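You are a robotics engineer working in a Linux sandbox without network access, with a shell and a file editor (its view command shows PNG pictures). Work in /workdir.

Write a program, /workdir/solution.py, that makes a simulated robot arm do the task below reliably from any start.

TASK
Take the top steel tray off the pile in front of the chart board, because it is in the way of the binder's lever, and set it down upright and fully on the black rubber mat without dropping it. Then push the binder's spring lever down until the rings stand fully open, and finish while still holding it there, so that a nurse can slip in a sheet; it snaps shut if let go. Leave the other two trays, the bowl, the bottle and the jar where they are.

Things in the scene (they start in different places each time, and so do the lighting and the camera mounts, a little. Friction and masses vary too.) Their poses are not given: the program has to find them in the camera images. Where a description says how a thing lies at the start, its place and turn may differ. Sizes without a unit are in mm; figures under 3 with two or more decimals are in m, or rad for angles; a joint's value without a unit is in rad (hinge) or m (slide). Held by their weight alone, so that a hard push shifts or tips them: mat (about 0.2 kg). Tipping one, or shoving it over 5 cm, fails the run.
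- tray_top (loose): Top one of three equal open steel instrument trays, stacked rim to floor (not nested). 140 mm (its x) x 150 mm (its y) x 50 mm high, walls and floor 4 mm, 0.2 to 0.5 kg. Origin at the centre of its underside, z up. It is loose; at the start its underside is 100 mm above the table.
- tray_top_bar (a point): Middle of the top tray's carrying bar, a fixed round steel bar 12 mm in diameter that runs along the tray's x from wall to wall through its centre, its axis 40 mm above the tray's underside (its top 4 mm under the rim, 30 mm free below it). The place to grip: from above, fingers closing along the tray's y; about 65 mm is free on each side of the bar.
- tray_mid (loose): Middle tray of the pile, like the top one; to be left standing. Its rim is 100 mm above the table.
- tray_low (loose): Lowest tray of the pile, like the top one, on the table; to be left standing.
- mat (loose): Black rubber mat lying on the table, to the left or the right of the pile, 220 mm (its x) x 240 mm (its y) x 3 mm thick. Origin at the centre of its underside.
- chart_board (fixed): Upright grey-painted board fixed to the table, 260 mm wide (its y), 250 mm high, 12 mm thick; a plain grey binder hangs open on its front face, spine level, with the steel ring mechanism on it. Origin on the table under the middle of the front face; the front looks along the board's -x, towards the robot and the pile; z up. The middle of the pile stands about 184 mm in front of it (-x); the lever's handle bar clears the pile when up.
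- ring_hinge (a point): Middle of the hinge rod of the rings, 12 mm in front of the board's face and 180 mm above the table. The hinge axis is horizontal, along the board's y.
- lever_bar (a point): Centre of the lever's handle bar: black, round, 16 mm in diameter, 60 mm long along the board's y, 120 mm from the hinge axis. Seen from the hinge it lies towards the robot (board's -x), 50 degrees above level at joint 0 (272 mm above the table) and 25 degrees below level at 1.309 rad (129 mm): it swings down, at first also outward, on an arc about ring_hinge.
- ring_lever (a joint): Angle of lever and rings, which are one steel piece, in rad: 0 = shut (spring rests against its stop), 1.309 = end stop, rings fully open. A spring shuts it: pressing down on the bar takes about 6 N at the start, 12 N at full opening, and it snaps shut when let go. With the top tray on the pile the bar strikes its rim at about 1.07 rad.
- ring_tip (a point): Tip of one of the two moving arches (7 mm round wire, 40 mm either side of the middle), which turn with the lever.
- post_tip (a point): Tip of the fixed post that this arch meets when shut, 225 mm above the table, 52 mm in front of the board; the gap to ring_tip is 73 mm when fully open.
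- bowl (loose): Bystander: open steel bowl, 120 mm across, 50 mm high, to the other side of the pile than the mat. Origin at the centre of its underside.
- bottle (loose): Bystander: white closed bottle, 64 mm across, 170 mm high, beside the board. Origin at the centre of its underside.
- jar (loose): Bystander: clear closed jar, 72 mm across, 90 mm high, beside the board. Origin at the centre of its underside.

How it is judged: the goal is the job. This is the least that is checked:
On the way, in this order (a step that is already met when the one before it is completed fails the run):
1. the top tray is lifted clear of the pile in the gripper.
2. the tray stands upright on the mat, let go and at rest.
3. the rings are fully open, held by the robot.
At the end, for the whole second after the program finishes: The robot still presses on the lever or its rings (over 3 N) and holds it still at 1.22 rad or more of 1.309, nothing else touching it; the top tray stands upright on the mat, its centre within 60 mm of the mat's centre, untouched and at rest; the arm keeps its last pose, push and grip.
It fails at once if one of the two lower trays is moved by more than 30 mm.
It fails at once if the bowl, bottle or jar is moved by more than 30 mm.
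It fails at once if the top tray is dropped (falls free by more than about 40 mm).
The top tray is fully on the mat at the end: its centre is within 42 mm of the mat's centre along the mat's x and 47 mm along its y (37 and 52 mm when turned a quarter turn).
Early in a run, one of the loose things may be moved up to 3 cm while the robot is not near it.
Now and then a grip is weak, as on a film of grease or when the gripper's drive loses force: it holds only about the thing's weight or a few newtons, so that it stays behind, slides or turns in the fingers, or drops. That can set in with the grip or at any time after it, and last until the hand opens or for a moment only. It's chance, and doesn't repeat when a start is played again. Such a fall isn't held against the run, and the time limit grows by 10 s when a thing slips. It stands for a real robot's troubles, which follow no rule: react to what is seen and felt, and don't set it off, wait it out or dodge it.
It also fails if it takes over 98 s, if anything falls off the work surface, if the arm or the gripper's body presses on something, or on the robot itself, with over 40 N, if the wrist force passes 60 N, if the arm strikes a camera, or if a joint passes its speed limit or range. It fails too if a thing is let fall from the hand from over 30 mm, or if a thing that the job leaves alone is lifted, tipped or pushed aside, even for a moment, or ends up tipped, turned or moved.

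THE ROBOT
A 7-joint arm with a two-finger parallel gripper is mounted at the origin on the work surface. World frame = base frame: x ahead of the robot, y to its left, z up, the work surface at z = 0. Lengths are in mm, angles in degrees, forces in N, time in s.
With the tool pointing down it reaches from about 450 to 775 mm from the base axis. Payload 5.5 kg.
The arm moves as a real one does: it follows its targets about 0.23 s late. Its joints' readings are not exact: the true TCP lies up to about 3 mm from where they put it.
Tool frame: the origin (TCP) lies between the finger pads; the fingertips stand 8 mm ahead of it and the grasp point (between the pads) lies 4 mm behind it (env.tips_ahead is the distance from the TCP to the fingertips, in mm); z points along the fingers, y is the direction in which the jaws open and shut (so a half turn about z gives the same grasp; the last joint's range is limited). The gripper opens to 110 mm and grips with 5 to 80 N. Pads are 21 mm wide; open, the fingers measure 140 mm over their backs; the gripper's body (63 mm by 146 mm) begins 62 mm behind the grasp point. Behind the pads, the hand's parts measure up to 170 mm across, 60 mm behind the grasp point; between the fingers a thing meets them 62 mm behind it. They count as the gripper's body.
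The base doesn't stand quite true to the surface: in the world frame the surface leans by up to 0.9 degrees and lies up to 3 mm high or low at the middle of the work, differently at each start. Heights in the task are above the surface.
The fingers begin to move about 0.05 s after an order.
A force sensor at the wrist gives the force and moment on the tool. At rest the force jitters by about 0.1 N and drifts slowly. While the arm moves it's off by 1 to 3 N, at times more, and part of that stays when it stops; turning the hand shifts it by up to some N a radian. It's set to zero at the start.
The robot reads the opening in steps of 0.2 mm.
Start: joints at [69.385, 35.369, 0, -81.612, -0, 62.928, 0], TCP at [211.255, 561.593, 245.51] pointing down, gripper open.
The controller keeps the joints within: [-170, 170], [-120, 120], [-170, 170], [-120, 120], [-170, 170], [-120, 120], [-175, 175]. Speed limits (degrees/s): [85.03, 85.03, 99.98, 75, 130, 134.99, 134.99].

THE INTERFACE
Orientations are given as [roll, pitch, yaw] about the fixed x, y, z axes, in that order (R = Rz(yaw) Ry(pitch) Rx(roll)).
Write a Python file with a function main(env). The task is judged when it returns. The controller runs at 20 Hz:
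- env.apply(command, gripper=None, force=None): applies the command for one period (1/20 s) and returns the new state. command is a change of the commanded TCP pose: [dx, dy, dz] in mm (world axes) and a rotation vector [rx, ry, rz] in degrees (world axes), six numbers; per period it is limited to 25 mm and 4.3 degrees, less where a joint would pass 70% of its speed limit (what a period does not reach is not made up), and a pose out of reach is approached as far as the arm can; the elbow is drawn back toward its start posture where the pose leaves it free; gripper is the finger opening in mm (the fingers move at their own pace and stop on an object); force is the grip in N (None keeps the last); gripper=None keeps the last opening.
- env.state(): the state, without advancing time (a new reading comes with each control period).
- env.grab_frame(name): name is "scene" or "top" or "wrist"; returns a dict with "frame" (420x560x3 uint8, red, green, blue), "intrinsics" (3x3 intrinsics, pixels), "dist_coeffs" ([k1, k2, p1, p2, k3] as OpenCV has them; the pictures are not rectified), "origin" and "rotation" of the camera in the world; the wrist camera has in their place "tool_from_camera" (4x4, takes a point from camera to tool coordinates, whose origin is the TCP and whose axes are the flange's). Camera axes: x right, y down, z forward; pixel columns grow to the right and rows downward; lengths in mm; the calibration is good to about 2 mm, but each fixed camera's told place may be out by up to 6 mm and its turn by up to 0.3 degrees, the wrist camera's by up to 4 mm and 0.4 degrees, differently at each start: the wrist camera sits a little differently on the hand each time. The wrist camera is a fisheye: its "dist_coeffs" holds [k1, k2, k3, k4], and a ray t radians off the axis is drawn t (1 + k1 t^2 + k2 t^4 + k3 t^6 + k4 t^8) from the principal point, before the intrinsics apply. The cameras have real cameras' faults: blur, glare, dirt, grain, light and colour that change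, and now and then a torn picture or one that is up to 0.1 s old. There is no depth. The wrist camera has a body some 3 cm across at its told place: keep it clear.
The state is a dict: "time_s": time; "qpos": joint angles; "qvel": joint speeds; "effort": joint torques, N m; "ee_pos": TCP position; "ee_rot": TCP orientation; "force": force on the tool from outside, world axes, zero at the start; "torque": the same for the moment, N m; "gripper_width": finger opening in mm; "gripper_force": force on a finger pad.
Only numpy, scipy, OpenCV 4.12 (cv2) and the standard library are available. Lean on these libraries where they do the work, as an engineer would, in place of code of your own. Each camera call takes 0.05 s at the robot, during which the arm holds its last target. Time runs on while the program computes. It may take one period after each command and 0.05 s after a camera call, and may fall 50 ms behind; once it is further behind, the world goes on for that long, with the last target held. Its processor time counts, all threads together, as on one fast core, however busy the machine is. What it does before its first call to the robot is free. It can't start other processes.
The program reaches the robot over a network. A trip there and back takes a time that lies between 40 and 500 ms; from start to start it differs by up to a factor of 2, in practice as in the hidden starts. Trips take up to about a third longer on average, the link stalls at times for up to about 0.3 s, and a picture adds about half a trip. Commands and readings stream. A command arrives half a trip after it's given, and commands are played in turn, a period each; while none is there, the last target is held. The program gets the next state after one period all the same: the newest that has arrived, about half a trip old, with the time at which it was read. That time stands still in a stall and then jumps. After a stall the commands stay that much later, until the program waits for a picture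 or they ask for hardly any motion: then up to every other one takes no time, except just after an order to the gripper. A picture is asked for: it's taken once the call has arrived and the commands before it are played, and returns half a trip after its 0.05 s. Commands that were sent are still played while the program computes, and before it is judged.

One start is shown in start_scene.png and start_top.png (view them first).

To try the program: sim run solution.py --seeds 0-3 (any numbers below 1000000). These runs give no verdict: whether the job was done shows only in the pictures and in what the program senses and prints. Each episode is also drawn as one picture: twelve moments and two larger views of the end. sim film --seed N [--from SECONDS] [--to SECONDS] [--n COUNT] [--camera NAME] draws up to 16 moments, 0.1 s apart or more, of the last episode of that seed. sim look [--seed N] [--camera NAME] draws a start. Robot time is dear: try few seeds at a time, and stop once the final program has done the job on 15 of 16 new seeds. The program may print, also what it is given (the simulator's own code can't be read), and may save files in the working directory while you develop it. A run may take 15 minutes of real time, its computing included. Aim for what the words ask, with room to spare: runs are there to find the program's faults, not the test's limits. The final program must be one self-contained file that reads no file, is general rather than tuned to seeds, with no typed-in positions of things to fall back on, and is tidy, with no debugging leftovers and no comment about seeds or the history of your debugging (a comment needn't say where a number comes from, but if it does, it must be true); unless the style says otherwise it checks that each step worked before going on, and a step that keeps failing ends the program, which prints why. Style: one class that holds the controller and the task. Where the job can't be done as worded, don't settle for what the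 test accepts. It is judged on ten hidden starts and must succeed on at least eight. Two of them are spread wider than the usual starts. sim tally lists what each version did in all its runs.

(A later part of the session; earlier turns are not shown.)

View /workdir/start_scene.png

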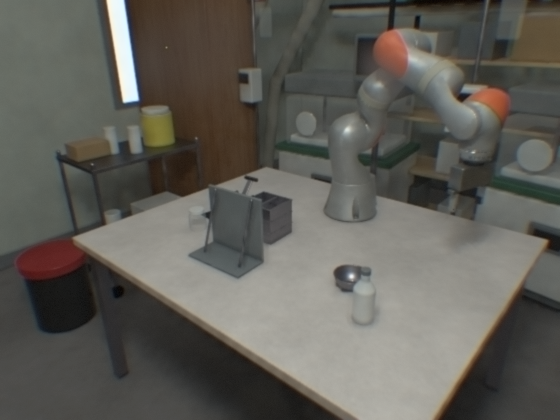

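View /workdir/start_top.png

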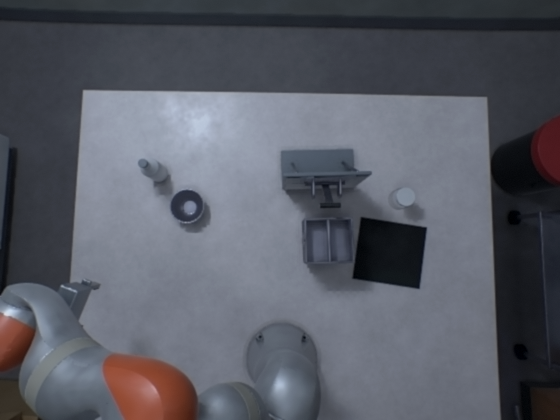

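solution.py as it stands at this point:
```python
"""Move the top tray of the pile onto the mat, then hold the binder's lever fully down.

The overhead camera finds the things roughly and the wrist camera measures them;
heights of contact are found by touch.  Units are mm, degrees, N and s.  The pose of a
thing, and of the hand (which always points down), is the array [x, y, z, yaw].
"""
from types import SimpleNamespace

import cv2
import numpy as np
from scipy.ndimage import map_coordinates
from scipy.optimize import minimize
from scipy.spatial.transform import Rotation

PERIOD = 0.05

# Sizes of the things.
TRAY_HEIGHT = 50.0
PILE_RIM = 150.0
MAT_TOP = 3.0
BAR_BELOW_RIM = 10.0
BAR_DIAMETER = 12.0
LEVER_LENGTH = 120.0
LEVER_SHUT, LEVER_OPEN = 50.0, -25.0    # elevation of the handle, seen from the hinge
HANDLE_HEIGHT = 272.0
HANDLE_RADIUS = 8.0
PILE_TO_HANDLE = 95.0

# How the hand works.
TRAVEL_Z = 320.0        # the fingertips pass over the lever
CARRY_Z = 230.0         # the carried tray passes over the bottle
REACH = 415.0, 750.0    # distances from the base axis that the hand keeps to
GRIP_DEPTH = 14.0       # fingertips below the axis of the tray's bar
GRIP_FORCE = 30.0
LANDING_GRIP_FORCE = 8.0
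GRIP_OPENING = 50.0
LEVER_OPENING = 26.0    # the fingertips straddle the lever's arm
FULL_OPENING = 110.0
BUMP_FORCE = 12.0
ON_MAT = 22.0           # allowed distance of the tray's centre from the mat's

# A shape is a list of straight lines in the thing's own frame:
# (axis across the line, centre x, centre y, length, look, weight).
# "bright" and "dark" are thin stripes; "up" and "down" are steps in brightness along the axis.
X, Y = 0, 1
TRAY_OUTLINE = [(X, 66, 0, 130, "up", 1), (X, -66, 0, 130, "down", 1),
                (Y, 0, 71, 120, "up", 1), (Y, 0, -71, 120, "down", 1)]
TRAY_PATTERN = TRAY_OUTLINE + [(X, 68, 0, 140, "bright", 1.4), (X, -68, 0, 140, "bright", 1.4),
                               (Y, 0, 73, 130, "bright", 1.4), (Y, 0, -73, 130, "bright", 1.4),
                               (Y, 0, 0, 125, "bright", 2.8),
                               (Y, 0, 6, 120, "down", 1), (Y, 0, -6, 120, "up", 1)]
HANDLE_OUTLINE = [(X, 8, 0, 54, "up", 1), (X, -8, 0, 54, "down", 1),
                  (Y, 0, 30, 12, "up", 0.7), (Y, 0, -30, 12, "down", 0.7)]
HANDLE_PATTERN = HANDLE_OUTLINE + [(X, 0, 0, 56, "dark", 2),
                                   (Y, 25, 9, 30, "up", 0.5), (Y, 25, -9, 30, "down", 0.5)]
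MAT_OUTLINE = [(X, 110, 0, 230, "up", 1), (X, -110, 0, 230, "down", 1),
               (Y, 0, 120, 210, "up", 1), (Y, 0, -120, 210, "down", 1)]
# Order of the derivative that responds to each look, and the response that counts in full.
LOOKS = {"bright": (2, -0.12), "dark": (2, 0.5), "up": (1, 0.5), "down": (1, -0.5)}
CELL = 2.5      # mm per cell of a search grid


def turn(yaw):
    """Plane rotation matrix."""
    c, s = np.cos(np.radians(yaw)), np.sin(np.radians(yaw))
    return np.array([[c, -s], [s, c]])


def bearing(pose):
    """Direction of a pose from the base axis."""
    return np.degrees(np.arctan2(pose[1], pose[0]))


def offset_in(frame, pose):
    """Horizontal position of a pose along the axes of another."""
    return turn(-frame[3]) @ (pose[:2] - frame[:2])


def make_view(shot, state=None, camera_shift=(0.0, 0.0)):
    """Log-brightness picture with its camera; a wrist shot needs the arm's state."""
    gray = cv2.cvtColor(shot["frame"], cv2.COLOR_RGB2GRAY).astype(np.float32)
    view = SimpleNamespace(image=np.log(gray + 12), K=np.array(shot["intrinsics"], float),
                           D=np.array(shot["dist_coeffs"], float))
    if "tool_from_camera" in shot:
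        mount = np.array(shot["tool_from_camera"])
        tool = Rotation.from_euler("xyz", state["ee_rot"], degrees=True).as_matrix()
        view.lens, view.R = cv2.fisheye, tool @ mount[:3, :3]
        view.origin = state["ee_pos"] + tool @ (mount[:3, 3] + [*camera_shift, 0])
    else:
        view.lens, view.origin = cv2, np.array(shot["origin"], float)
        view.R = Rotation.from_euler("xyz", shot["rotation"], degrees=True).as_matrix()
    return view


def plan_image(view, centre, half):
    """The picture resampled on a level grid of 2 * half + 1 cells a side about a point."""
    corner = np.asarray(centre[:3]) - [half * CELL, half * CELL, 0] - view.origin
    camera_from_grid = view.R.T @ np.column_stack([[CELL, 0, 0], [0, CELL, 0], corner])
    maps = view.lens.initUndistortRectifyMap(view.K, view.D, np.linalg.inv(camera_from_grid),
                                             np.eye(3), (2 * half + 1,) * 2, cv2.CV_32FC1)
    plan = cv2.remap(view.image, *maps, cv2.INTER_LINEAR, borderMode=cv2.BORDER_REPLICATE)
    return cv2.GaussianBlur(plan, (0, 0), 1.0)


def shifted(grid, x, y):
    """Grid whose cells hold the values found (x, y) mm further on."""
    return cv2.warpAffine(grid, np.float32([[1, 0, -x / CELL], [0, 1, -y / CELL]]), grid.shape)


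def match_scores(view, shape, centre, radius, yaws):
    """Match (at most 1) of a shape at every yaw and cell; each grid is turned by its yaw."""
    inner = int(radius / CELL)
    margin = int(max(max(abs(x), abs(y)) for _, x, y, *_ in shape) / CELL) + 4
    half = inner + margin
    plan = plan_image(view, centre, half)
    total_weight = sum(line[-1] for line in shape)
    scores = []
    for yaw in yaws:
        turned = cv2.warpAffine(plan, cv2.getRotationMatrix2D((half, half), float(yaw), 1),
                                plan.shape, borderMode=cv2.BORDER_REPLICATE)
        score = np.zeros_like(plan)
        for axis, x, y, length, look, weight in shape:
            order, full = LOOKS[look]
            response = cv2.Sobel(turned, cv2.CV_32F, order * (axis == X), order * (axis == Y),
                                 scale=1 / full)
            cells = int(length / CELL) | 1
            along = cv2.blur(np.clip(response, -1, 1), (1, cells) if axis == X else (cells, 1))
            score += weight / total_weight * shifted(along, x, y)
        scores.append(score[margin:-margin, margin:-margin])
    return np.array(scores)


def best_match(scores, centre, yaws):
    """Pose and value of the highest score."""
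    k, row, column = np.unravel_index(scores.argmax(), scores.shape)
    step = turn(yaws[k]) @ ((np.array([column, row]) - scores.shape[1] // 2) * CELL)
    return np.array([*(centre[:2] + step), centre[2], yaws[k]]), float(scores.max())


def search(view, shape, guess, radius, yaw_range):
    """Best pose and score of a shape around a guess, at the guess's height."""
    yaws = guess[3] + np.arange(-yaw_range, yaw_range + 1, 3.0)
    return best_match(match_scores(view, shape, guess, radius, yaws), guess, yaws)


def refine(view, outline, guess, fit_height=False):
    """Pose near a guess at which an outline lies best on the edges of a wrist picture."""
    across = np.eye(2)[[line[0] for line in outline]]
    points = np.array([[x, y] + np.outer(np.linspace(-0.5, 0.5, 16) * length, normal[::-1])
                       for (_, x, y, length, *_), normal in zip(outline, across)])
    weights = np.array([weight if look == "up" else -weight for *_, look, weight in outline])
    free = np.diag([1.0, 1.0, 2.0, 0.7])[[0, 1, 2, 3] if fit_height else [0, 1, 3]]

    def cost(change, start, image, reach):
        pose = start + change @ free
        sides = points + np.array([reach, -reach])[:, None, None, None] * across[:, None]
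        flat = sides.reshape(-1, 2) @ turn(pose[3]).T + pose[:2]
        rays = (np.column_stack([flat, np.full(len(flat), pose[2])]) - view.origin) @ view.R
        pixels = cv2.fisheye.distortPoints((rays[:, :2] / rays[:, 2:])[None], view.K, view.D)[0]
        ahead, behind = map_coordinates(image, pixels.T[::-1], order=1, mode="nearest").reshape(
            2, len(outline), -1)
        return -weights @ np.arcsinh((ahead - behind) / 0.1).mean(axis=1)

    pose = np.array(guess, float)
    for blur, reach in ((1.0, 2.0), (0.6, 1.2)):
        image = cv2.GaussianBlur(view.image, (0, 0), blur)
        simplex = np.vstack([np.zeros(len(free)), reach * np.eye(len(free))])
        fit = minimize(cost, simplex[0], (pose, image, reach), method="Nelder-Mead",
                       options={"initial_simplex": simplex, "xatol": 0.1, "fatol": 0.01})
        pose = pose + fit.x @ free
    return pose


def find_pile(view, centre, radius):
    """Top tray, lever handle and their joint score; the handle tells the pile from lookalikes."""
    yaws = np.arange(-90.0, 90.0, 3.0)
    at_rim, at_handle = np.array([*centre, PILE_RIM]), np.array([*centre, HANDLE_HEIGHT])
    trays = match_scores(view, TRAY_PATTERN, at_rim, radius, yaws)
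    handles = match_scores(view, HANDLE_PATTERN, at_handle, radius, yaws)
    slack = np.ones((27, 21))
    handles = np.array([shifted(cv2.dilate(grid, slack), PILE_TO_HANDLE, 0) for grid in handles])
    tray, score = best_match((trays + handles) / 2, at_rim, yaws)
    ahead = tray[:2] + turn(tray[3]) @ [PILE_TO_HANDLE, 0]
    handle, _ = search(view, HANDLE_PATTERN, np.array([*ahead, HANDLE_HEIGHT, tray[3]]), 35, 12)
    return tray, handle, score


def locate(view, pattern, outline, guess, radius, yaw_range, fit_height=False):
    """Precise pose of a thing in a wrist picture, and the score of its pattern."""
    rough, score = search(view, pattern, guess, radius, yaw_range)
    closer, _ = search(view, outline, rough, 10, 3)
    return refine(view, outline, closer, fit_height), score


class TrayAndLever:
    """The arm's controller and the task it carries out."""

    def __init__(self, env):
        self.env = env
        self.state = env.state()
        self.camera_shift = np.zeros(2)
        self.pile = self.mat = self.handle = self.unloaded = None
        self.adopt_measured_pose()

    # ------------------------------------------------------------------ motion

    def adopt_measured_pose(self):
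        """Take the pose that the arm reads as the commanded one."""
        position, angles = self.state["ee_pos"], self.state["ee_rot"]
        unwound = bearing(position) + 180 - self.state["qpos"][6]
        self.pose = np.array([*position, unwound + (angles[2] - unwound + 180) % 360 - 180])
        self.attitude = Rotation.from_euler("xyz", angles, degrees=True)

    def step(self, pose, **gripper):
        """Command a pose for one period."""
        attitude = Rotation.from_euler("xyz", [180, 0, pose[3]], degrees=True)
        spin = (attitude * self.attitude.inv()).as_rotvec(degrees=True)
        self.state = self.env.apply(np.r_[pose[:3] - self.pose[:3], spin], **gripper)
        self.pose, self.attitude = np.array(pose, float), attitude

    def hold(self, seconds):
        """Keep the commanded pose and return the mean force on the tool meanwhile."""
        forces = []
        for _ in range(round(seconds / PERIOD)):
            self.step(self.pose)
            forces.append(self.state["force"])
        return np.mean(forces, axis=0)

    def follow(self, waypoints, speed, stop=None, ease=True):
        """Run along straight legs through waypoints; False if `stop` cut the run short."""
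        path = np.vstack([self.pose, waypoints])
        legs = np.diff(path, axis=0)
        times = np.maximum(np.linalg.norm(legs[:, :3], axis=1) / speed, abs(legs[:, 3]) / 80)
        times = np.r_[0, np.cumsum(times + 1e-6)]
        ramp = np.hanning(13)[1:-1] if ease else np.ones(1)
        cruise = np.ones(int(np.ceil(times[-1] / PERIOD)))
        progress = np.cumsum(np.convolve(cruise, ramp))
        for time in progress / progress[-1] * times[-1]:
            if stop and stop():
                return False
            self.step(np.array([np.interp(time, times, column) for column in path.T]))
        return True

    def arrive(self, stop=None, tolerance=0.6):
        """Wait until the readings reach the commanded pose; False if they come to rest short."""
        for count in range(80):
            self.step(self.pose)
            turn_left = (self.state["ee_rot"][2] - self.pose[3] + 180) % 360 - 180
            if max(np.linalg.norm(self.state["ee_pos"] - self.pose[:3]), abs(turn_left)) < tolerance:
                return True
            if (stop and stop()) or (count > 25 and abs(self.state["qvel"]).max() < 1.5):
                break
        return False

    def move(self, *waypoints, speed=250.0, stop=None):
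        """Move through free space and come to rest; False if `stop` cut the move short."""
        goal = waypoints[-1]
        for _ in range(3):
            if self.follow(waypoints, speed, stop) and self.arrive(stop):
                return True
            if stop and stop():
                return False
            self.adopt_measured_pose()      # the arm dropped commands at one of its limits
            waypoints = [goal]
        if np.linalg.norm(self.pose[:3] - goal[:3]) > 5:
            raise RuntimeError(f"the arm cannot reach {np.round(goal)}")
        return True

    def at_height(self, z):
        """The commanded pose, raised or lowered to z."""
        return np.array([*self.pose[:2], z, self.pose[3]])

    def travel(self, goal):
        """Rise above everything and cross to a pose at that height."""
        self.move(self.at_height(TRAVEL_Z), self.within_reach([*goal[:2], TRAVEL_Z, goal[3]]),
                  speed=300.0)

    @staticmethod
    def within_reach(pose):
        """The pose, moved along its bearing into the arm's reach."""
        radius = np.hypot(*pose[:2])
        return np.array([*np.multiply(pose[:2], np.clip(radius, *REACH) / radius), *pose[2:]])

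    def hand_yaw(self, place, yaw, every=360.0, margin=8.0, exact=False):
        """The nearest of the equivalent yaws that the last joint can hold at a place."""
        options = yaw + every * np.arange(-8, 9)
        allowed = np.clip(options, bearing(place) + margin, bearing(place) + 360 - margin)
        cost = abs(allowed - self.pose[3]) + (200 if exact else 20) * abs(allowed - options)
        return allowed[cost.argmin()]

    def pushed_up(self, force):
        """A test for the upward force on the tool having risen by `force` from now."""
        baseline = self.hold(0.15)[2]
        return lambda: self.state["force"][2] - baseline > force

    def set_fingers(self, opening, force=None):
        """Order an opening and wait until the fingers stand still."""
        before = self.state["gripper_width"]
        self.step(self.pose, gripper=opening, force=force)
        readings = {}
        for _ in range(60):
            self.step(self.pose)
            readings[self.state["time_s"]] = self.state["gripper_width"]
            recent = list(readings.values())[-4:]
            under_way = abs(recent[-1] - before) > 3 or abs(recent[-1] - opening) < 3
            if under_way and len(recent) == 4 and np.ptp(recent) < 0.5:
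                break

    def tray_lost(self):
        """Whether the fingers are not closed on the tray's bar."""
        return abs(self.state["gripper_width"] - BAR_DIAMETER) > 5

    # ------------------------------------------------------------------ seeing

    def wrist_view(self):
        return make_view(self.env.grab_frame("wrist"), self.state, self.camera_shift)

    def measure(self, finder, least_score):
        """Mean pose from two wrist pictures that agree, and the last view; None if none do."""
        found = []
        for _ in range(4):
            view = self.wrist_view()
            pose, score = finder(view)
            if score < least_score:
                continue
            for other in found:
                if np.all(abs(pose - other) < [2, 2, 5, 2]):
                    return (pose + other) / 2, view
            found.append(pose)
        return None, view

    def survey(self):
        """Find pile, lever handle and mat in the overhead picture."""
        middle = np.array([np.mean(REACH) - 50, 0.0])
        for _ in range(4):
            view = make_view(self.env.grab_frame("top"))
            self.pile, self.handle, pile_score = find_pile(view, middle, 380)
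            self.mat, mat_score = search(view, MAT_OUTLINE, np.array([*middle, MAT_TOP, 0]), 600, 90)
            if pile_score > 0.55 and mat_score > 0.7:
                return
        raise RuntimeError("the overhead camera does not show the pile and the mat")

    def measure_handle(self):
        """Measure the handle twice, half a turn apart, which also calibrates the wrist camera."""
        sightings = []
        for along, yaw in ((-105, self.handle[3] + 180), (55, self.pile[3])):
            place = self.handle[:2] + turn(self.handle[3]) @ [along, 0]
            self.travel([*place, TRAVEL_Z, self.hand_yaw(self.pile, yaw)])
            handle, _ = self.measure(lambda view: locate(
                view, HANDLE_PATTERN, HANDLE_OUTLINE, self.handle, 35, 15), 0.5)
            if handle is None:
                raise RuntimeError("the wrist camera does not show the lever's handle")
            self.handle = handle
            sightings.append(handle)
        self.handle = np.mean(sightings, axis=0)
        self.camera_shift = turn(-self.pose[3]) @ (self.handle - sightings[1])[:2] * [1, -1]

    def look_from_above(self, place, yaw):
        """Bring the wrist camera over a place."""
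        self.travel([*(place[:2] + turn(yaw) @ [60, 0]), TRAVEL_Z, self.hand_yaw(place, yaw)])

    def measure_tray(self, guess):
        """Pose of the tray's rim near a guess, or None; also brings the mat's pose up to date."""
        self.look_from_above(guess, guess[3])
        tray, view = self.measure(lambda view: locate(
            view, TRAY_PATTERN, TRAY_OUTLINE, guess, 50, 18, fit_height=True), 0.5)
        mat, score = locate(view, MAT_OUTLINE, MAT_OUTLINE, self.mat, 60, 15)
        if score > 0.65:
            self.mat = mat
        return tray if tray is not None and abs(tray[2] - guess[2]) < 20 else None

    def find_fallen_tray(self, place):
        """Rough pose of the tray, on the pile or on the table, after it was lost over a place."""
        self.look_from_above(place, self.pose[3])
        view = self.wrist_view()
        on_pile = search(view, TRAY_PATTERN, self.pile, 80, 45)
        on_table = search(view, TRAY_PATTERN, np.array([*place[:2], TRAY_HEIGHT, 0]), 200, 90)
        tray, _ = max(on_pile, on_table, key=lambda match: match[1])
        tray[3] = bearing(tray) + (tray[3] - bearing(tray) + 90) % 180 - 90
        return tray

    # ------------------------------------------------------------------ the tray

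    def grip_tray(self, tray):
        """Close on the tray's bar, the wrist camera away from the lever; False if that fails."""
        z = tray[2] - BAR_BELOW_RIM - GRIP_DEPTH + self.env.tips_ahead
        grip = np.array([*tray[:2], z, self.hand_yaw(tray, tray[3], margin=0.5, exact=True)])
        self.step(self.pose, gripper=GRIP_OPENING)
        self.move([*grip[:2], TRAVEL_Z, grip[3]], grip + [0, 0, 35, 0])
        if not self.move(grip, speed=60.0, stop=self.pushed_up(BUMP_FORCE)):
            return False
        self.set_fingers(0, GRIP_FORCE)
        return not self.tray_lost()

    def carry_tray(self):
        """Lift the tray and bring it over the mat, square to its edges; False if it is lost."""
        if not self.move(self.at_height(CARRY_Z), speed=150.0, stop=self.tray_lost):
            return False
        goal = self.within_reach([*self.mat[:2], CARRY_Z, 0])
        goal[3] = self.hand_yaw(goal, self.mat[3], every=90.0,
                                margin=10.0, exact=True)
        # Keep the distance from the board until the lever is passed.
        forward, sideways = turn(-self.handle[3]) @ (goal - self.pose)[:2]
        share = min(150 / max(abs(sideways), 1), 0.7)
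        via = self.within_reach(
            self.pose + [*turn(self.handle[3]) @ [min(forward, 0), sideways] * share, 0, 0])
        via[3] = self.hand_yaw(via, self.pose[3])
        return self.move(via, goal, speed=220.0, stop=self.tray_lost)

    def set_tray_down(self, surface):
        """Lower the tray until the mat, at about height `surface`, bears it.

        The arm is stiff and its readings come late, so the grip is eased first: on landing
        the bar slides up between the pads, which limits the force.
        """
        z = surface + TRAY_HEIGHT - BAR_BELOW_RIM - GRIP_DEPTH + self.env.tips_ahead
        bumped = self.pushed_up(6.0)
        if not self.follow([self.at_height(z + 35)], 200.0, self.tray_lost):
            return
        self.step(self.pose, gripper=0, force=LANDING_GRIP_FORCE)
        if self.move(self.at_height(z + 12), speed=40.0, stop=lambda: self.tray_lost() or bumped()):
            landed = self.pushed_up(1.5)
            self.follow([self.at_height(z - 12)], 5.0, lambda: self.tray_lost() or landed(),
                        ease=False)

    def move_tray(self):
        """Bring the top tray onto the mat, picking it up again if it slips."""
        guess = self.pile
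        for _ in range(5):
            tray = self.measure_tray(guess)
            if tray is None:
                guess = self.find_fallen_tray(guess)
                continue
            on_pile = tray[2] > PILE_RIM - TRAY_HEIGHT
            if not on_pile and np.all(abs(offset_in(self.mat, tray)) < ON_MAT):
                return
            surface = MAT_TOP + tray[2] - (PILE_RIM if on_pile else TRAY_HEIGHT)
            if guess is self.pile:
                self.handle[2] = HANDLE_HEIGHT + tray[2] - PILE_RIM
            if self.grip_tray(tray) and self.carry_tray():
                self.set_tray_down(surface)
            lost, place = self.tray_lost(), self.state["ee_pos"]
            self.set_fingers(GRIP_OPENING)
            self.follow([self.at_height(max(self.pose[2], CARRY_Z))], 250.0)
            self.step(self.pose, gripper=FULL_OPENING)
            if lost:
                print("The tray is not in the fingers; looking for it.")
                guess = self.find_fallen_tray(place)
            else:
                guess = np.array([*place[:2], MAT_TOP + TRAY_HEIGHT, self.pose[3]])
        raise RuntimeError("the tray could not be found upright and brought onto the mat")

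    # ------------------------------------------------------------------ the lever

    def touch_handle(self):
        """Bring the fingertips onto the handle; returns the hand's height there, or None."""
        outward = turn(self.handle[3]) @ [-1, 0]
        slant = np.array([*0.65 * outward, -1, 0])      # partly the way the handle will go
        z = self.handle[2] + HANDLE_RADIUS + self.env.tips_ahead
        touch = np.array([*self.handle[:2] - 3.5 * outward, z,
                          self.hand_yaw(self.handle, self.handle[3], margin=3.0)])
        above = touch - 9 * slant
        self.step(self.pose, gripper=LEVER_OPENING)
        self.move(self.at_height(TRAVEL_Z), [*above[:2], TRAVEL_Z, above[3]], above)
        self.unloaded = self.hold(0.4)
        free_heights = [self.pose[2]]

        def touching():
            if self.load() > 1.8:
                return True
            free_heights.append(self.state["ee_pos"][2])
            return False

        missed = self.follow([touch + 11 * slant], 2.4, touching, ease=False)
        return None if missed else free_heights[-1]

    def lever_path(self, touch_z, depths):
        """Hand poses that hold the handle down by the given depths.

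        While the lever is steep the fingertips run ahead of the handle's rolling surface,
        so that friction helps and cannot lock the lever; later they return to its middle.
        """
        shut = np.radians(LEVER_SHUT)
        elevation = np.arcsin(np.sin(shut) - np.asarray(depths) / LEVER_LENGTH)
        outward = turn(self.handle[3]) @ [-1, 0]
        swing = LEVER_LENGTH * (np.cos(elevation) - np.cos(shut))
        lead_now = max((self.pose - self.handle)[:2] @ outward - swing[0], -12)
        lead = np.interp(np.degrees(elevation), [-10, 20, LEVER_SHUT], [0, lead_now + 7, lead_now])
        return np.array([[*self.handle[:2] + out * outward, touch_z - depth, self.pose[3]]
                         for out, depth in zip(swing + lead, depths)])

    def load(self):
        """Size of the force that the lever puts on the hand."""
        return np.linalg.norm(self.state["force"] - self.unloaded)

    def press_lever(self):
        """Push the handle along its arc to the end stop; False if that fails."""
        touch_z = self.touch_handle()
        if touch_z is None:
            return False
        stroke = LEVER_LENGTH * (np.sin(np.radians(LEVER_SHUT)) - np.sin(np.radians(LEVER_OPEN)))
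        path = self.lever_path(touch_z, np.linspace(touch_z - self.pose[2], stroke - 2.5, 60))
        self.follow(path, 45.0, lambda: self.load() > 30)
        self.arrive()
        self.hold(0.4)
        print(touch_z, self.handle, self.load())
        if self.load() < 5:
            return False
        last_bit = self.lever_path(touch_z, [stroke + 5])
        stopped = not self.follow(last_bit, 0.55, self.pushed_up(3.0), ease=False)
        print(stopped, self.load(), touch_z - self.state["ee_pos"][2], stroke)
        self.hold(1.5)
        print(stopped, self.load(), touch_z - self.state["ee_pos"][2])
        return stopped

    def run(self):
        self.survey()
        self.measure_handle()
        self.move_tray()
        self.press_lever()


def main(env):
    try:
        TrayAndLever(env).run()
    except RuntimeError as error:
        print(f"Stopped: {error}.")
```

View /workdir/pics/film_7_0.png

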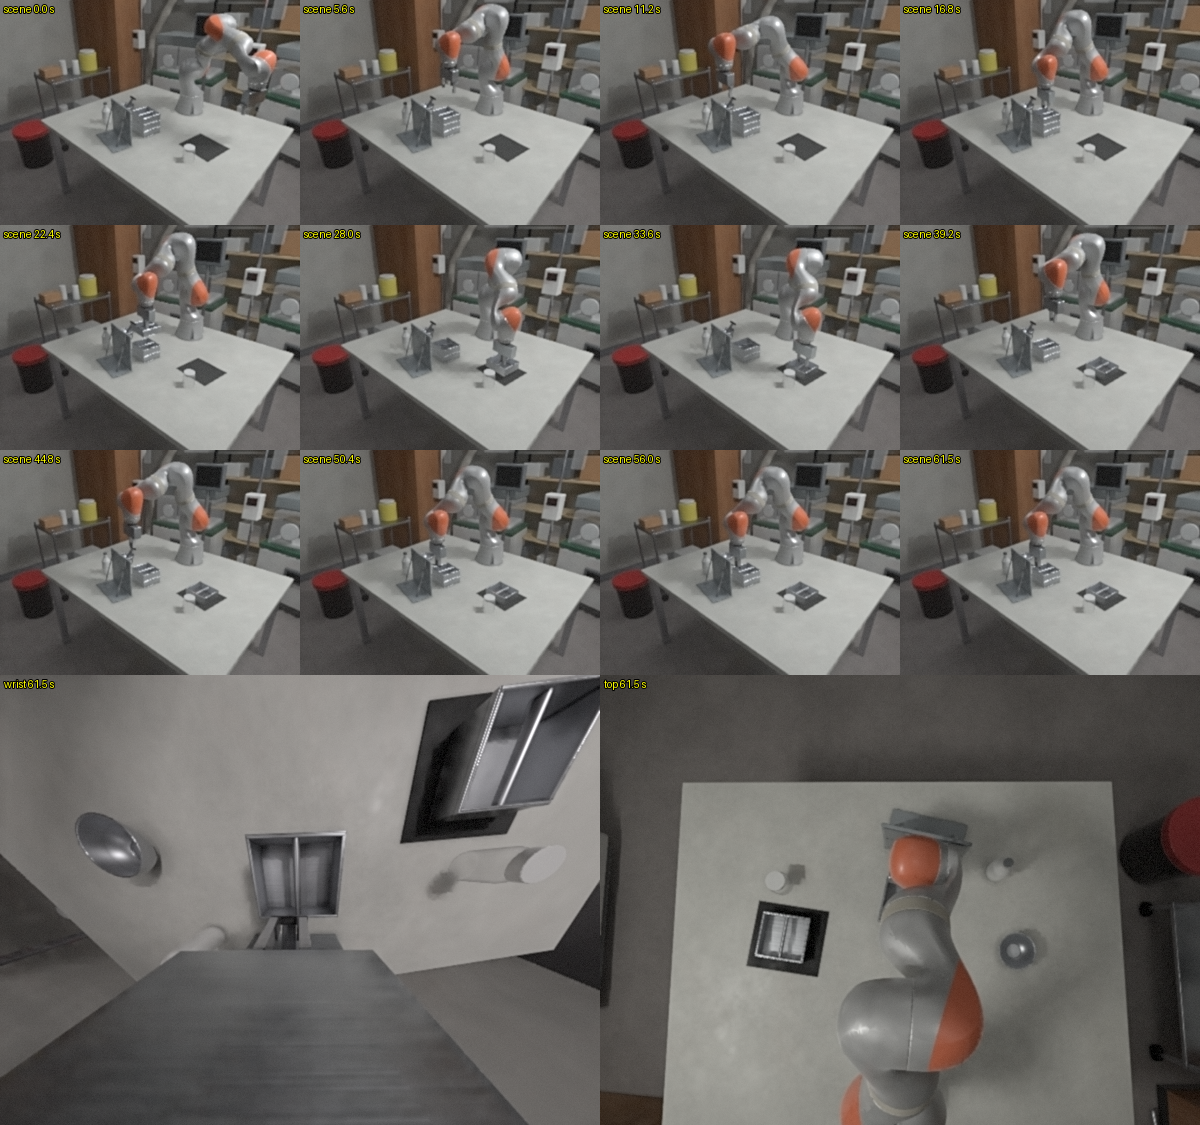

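```bash
cd /workdir; python3 - <<'E'
s=open('solution.py').read()
a=s.index('    def carry_tray'); b=s.index('    def set_tray_down')
s=s[:a]+'''    def carry_tray(self, from_pile):
        """Lift the tray and bring it over the mat, square to its edges; False if it is lost."""
        board_axes = turn(self.handle[3])
        raised = self.at_height(CARRY_Z)
        if from_pile:       # a tray that stands too near the rings is drawn back as it rises
            too_near = max(offset_in(self.handle, self.pose)[0] + PILE_TO_HANDLE - 10, 0)
            raised[:2] -= board_axes @ [too_near, 0]
        if not self.move(self.pose + [0, 0, 20, 0], raised, speed=150.0, stop=self.tray_lost):
            return False
        goal = self.within_reach([*self.mat[:2], CARRY_Z, 0])
        goal[3] = self.hand_yaw(goal, self.mat[3], every=90.0, margin=10.0, exact=True)
        # Come no nearer to the board until the lever is passed.
        forward, sideways = board_axes.T @ (goal - raised)[:2]
        share = min(150 / max(abs(sideways), 1), 0.7)
        via = self.within_reach(raised + [*board_axes @ [min(forward, 0), sideways] * share, 0, 0])
        via[3] = self.hand_yaw(via, raised[3])
        return self.move(via, goal, speed=220.0, stop=self.tray_lost)

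'''+s[b:]
a=s.index('    def move_tray'); b=s.index('    # ------------------------------------------------------------------ the lever')
s=s[:a]+'''    def well_on_mat(self, tray):
        """Whether all four corners of the tray lie well inside the mat's edges."""
        extent = abs(offset_in(self.mat, tray)) + abs(turn(tray[3] - self.mat[3])) @ TRAY_HALF_SIZE
        return np.all(extent < np.subtract(MAT_HALF_SIZE, MAT_MARGIN))

    def move_tray(self):
        """Bring the top tray onto the mat, picking it up again if it slips."""
        guess = self.pile
        for attempt in range(6):
            tray = self.measure_tray(guess)
            if tray is None:
                guess = self.find_tray_again(guess)
                continue
            on_pile = tray[2] > PILE_RIM - TRAY_HEIGHT
            if not on_pile and self.well_on_mat(tray):
                return
            table = tray[2] - (PILE_RIM if on_pile else TRAY_HEIGHT)
            if attempt == 0:
                self.handle[2] = table + HANDLE_HEIGHT
            if self.grip_tray(tray) and self.carry_tray(on_pile):
                self.set_tray_down(table + MAT_TOP)
            lost, place = self.tray_lost(), self.state["ee_pos"]
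            self.set_fingers(GRIP_OPENING)
            self.follow([self.at_height(max(self.pose[2], CARRY_Z))], 250.0)
            self.step(self.pose, gripper=FULL_OPENING)
            if lost:
                print("The tray is not in the fingers; looking for it.")
                guess = self.find_tray_again(place)
            else:
                guess = np.array([*place[:2], MAT_TOP + TRAY_HEIGHT, self.pose[3]])
        raise RuntimeError("the tray could not be found upright and brought onto the mat")

'''+s[b:]
s=s.replace("find_fallen_tray","find_tray_again")
a=s.index('    def press_lever'); b=s.index('def main(')
s=s[:a]+'''    def press_lever(self):
        """Push the handle along its arc until the end stop is felt; False if that fails."""
        touch_z = self.touch_handle()
        if touch_z is None:
            return False
        stroke = LEVER_LENGTH * (np.sin(np.radians(LEVER_SHUT)) - np.sin(np.radians(LEVER_OPEN)))
        path = self.lever_path(touch_z, np.linspace(touch_z - self.pose[2], stroke - 2.5, 60))
        if not self.follow(path, 45.0, lambda: self.load() > 40):
            return False
        self.arrive(tolerance=1.2)
        self.hold(0.5)
        if self.load() < LEVER_LEAST_LOAD:
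            return False
        # Creep: the stop is hard, and the arm goes on for about a second before it is felt.
        if self.load() < 25 and self.follow(self.lever_path(touch_z, [stroke + 6]), 0.6,
                                            self.pushed_up(2.5), ease=False):
            return False
        self.hold(1.2)
        depth = touch_z - self.state["ee_pos"][2]
        print(f"Lever held {depth:.1f} mm down (stroke {stroke:.1f} mm) with {self.load():.0f} N.")
        return self.load() > LEVER_LEAST_LOAD

    def open_rings(self):
        """Press the lever fully down and keep it there, starting afresh if a try fails."""
        for attempt in range(3):
            if attempt:
                self.measure_handle()
            if self.press_lever():
                return
            print("The lever is not held at its stop; letting go.")
            self.move(self.at_height(TRAVEL_Z), speed=120.0)
        raise RuntimeError("the lever could not be pressed to its end stop")

    def run(self):
        self.survey()
        self.measure_handle()
        self.move_tray()
        self.open_rings()
        print("Done: the tray is on the mat and the rings are held open.")


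'''+s[b:]
s=s.replace("ON_MAT = 22.0           # allowed distance of the tray's centre from the mat's\n","MAT_MARGIN = 12.0       # least distance from the tray's corners to the mat's edges\nLEVER_LEAST_LOAD = 5.0  # below this the fingers are not holding the open lever\n")
s=s.replace("TRAY_HEIGHT = 50.0\n","TRAY_HALF_SIZE = 70.0, 75.0\nMAT_HALF_SIZE = 110.0, 120.0\nTRAY_HEIGHT = 50.0\n")
s=s.replace("pile_score > 0.55 and mat_score > 0.7","pile_score > 0.52 and mat_score > 0.6")
s=s.replace('''        return tray if tray is not None and abs(tray[2] - guess[2]) < 20 else None
''','''        if tray is None or abs(tray[2] - guess[2]) > 20:
            return None
        over_pile = np.linalg.norm((tray - self.pile)[:2]) < 110
        return tray if over_pile == (tray[2] > PILE_RIM - TRAY_HEIGHT) else None
''')
s=s.replace('''        sightings = []
        for along''','''        sightings = []
        self.step(self.pose, gripper=FULL_OPENING)
        for along''')
s=s.replace("self.camera_shift = turn(-self.pose[3])","self.camera_shift += turn(-self.pose[3])")
s=s.replace("lead_now = max((self.pose - self.handle)[:2] @ outward - swing[0], -12)","lead_now = (self.pose - self.handle)[:2] @ outward - swing[0]")
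open('solution.py','w').write(s)
E
sed -i 's/find_fallen_tray/find_tray_again/; s/ adopt_measured_pose/ touch_handle adopt_measured_pose/' tail.py
cat solution.py tail.py > dev.py; sim run dev.py --seeds 1-4
```

```text
seed 1: ran (54.07 s, 1.77 s of it while the program computed)
  peaks (forces smoothed over 0.04 s; joint_speed as a share of its limit): {'wrist_N': 20.22, 'joint_speed': 0.58}
  printed:
    0.0 adopt_measured_pose None w110.4 [0. 0. 0.]
    0.0 survey None [460.5 -57.  150.    9. ] [559.2 -41.1 272.   12. ] [ 524.3 -315.2    3.   -12. ] [0. 0.]
    9.8 measure_handle None [460.5 -57.  150.    9. ] [568.  -50.2 272.    9.4] [ 524.3 -315.2    3.   -12. ] [-0.8 -2.4]
    12.0 measure_tray [472.2 -66.8 149.6   8.8] [ 555.3 -335.     3.   -10.2]
    17.1 grip_tray True w11.2 [-0.3  1.6  1.3]
    21.2 carry_tray True w11.2 [ 0.2  1.3 -4.5]
    26.4 set_tray_down None w11.6 [-1.8  2.7  3.9]
    30.9 adopt_measured_pose None w110.0 [-0.   1.5  0.1]
    31.8 measure_tray [ 555.3 -333.3   42.9   -9.9] [ 556.5 -335.9    3.   -10.4]
    40.8 touch_handle 286.92161980736597 w26.0 [0.4 1.9 3. ]
    Lever held 142.9 mm down (stroke 142.6 mm) with 20 N.
    52.5 press_lever True w26.0 [-12.3  -0.2  16.2]
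    Done: the tray is on the mat and the rings are held open.
    tag 393783
seed 2: ran (69.14 s, 1.94 s of it while the program computed)
  peaks (forces smoothed over 0.04 s; joint_speed as a share of its limit): {'wrist_N': 20.83, 'joint_speed': 0.57}
  printed:
    0.0 adopt_measured_pose None w110.4 [0. 0. 0.]
    0.0 survey None [500.6  86.1 150.   -9. ] [586.   67.9 272.  -12. ] [ 520.8 -313.7    3.    15. ] [0. 0.]
    9.9 measure_handle None [500.6  86.1 150.   -9. ] [581.9  67.9 272.   -7.5] [ 520.8 -313.7    3.    15. ] [-2.1  1.6]
    12.5 measure_tray [497.1  88.3 148.9  -9.5] [ 529.3 -293.1    3.    15. ]
    18.4 grip_tray True w11.4 [-0.1  0.6  0.1]
    19.4 carry_tray False w6.5 [1.1 0.7 5.1]
    The tray is not in the fingers; looking for it.
    22.1 find_tray_again [484.1  93.7 150.   -9. ] w110.0 [ 0.1  0.1 -0. ]
    24.1 measure_tray [496.2  91.6 150.1  -9.9] [ 529.5 -293.3    3.    14.9]
    29.8 grip_tray True w11.2 [-0.2  0.4 -0.1]
    34.7 carry_tray True w11.2 [-0.3  0.3 -4.7]
    40.8 set_tray_down None w11.6 [ 0.3 -1.2 -2.2]
    45.0 measure_tray [ 528.8 -287.6   38.   284.6] [ 534.9 -300.9    3.    14.9]
    54.6 touch_handle 288.09404918403277 w26.0 [0.7 0.1 3.2]
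    Lever held 143.4 mm down (stroke 142.6 mm) with 21 N.
    67.5 press_lever True w26.0 [-12.2   3.1  16.7]
    Done: the tray is on the mat and the rings are held open.
    tag 385201
seed 3: ran (56.38 s, 1.73 s of it while the program computed)
  peaks (forces smoothed over 0.04 s; joint_speed as a share of its limit): {'wrist_N': 20.31, 'joint_speed': 0.58}
  printed:
    0.0 adopt_measured_pose None w110.4 [0. 0. 0.]
    0.0 survey None [472.2 -98.  150.   24. ] [556.9 -54.8 272.   24. ] [305.4 283.    3.    9. ] [0. 0.]
    10.1 measure_handle None [472.2 -98.  150.   24. ] [561.1 -52.1 272.   24.2] [305.4 283.    3.    9. ] [1.1 0.8]
    12.4 measure_tray [475.6 -93.8 146.9  22.9] [337.5 284.    3.    8.4]
    17.6 grip_tray True w11.2 [-0.4 -0.1 -0. ]
    22.5 carry_tray True w11.2 [-0.4 -0.3 -4.6]
    28.8 set_tray_down None w11.6 [-2.1 -1.3  8.2]
    32.5 measure_tray [338.  284.5  47.   98.3] [327.9 288.4   3.    8.2]
    41.4 touch_handle 285.671145535922 w26.0 [-0.2 -0.   1.9]
    Lever held 143.8 mm down (stroke 142.6 mm) with 20 N.
    54.8 press_lever True w26.0 [-11.4  -4.5  16.4]
    Done: the tray is on the mat and the rings are held open.
    tag 381928
seed 4: ran (63.23 s, 1.66 s of it while the program computed)
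  peaks (forces smoothed over 0.04 s; joint_speed as a share of its limit): {'wrist_N': 22.08, 'joint_speed': 0.59}
  printed:
    0.0 adopt_measured_pose None w110.4 [0. 0. 0.]
    0.0 survey None [491.4 -37.3 150.  -12. ] [590.4 -50.4 272.   -9. ] [ 373.4 -320.5    3.   -24. ] [0. 0.]
    10.8 measure_handle None [491.4 -37.3 150.  -12. ] [592.3 -47.5 272.  -10.4] [ 373.4 -320.5    3.   -24. ] [1.5 0.6]
    13.7 measure_tray [496.9 -41.4 149.  -10.3] [ 400.5 -326.7    3.   -21.6]
    19.8 grip_tray True w11.2 [1.  0.  0.6]
    30.6 carry_tray True w11.2 [ 0.   0.3 -3.8]
    36.8 set_tray_down None w11.6 [-1.9  2.2  9.6]
    41.0 measure_tray [ 400.8 -327.1   50.4  248.6] [ 399.8 -332.5    3.   -21.6]
    49.2 touch_handle 290.1548880265256 w26.0 [ 1.7 -0.3  2.4]
    Lever held 143.1 mm down (stroke 142.6 mm) with 22 N.
    61.5 press_lever True w26.0 [-11.9   2.5  17.8]
    Done: the tray is on the mat and the rings are held open.
    tag 390089
seed 1 drawn, picture: /workdir/pics/film_11_1.png
seed 2 drawn, picture: /workdir/pics/film_11_2.png
seed 3 drawn, picture: /workdir/pics/film_11_3.png
seed 4 drawn, picture: /workdir/pics/film_11_4.png
4 run
```

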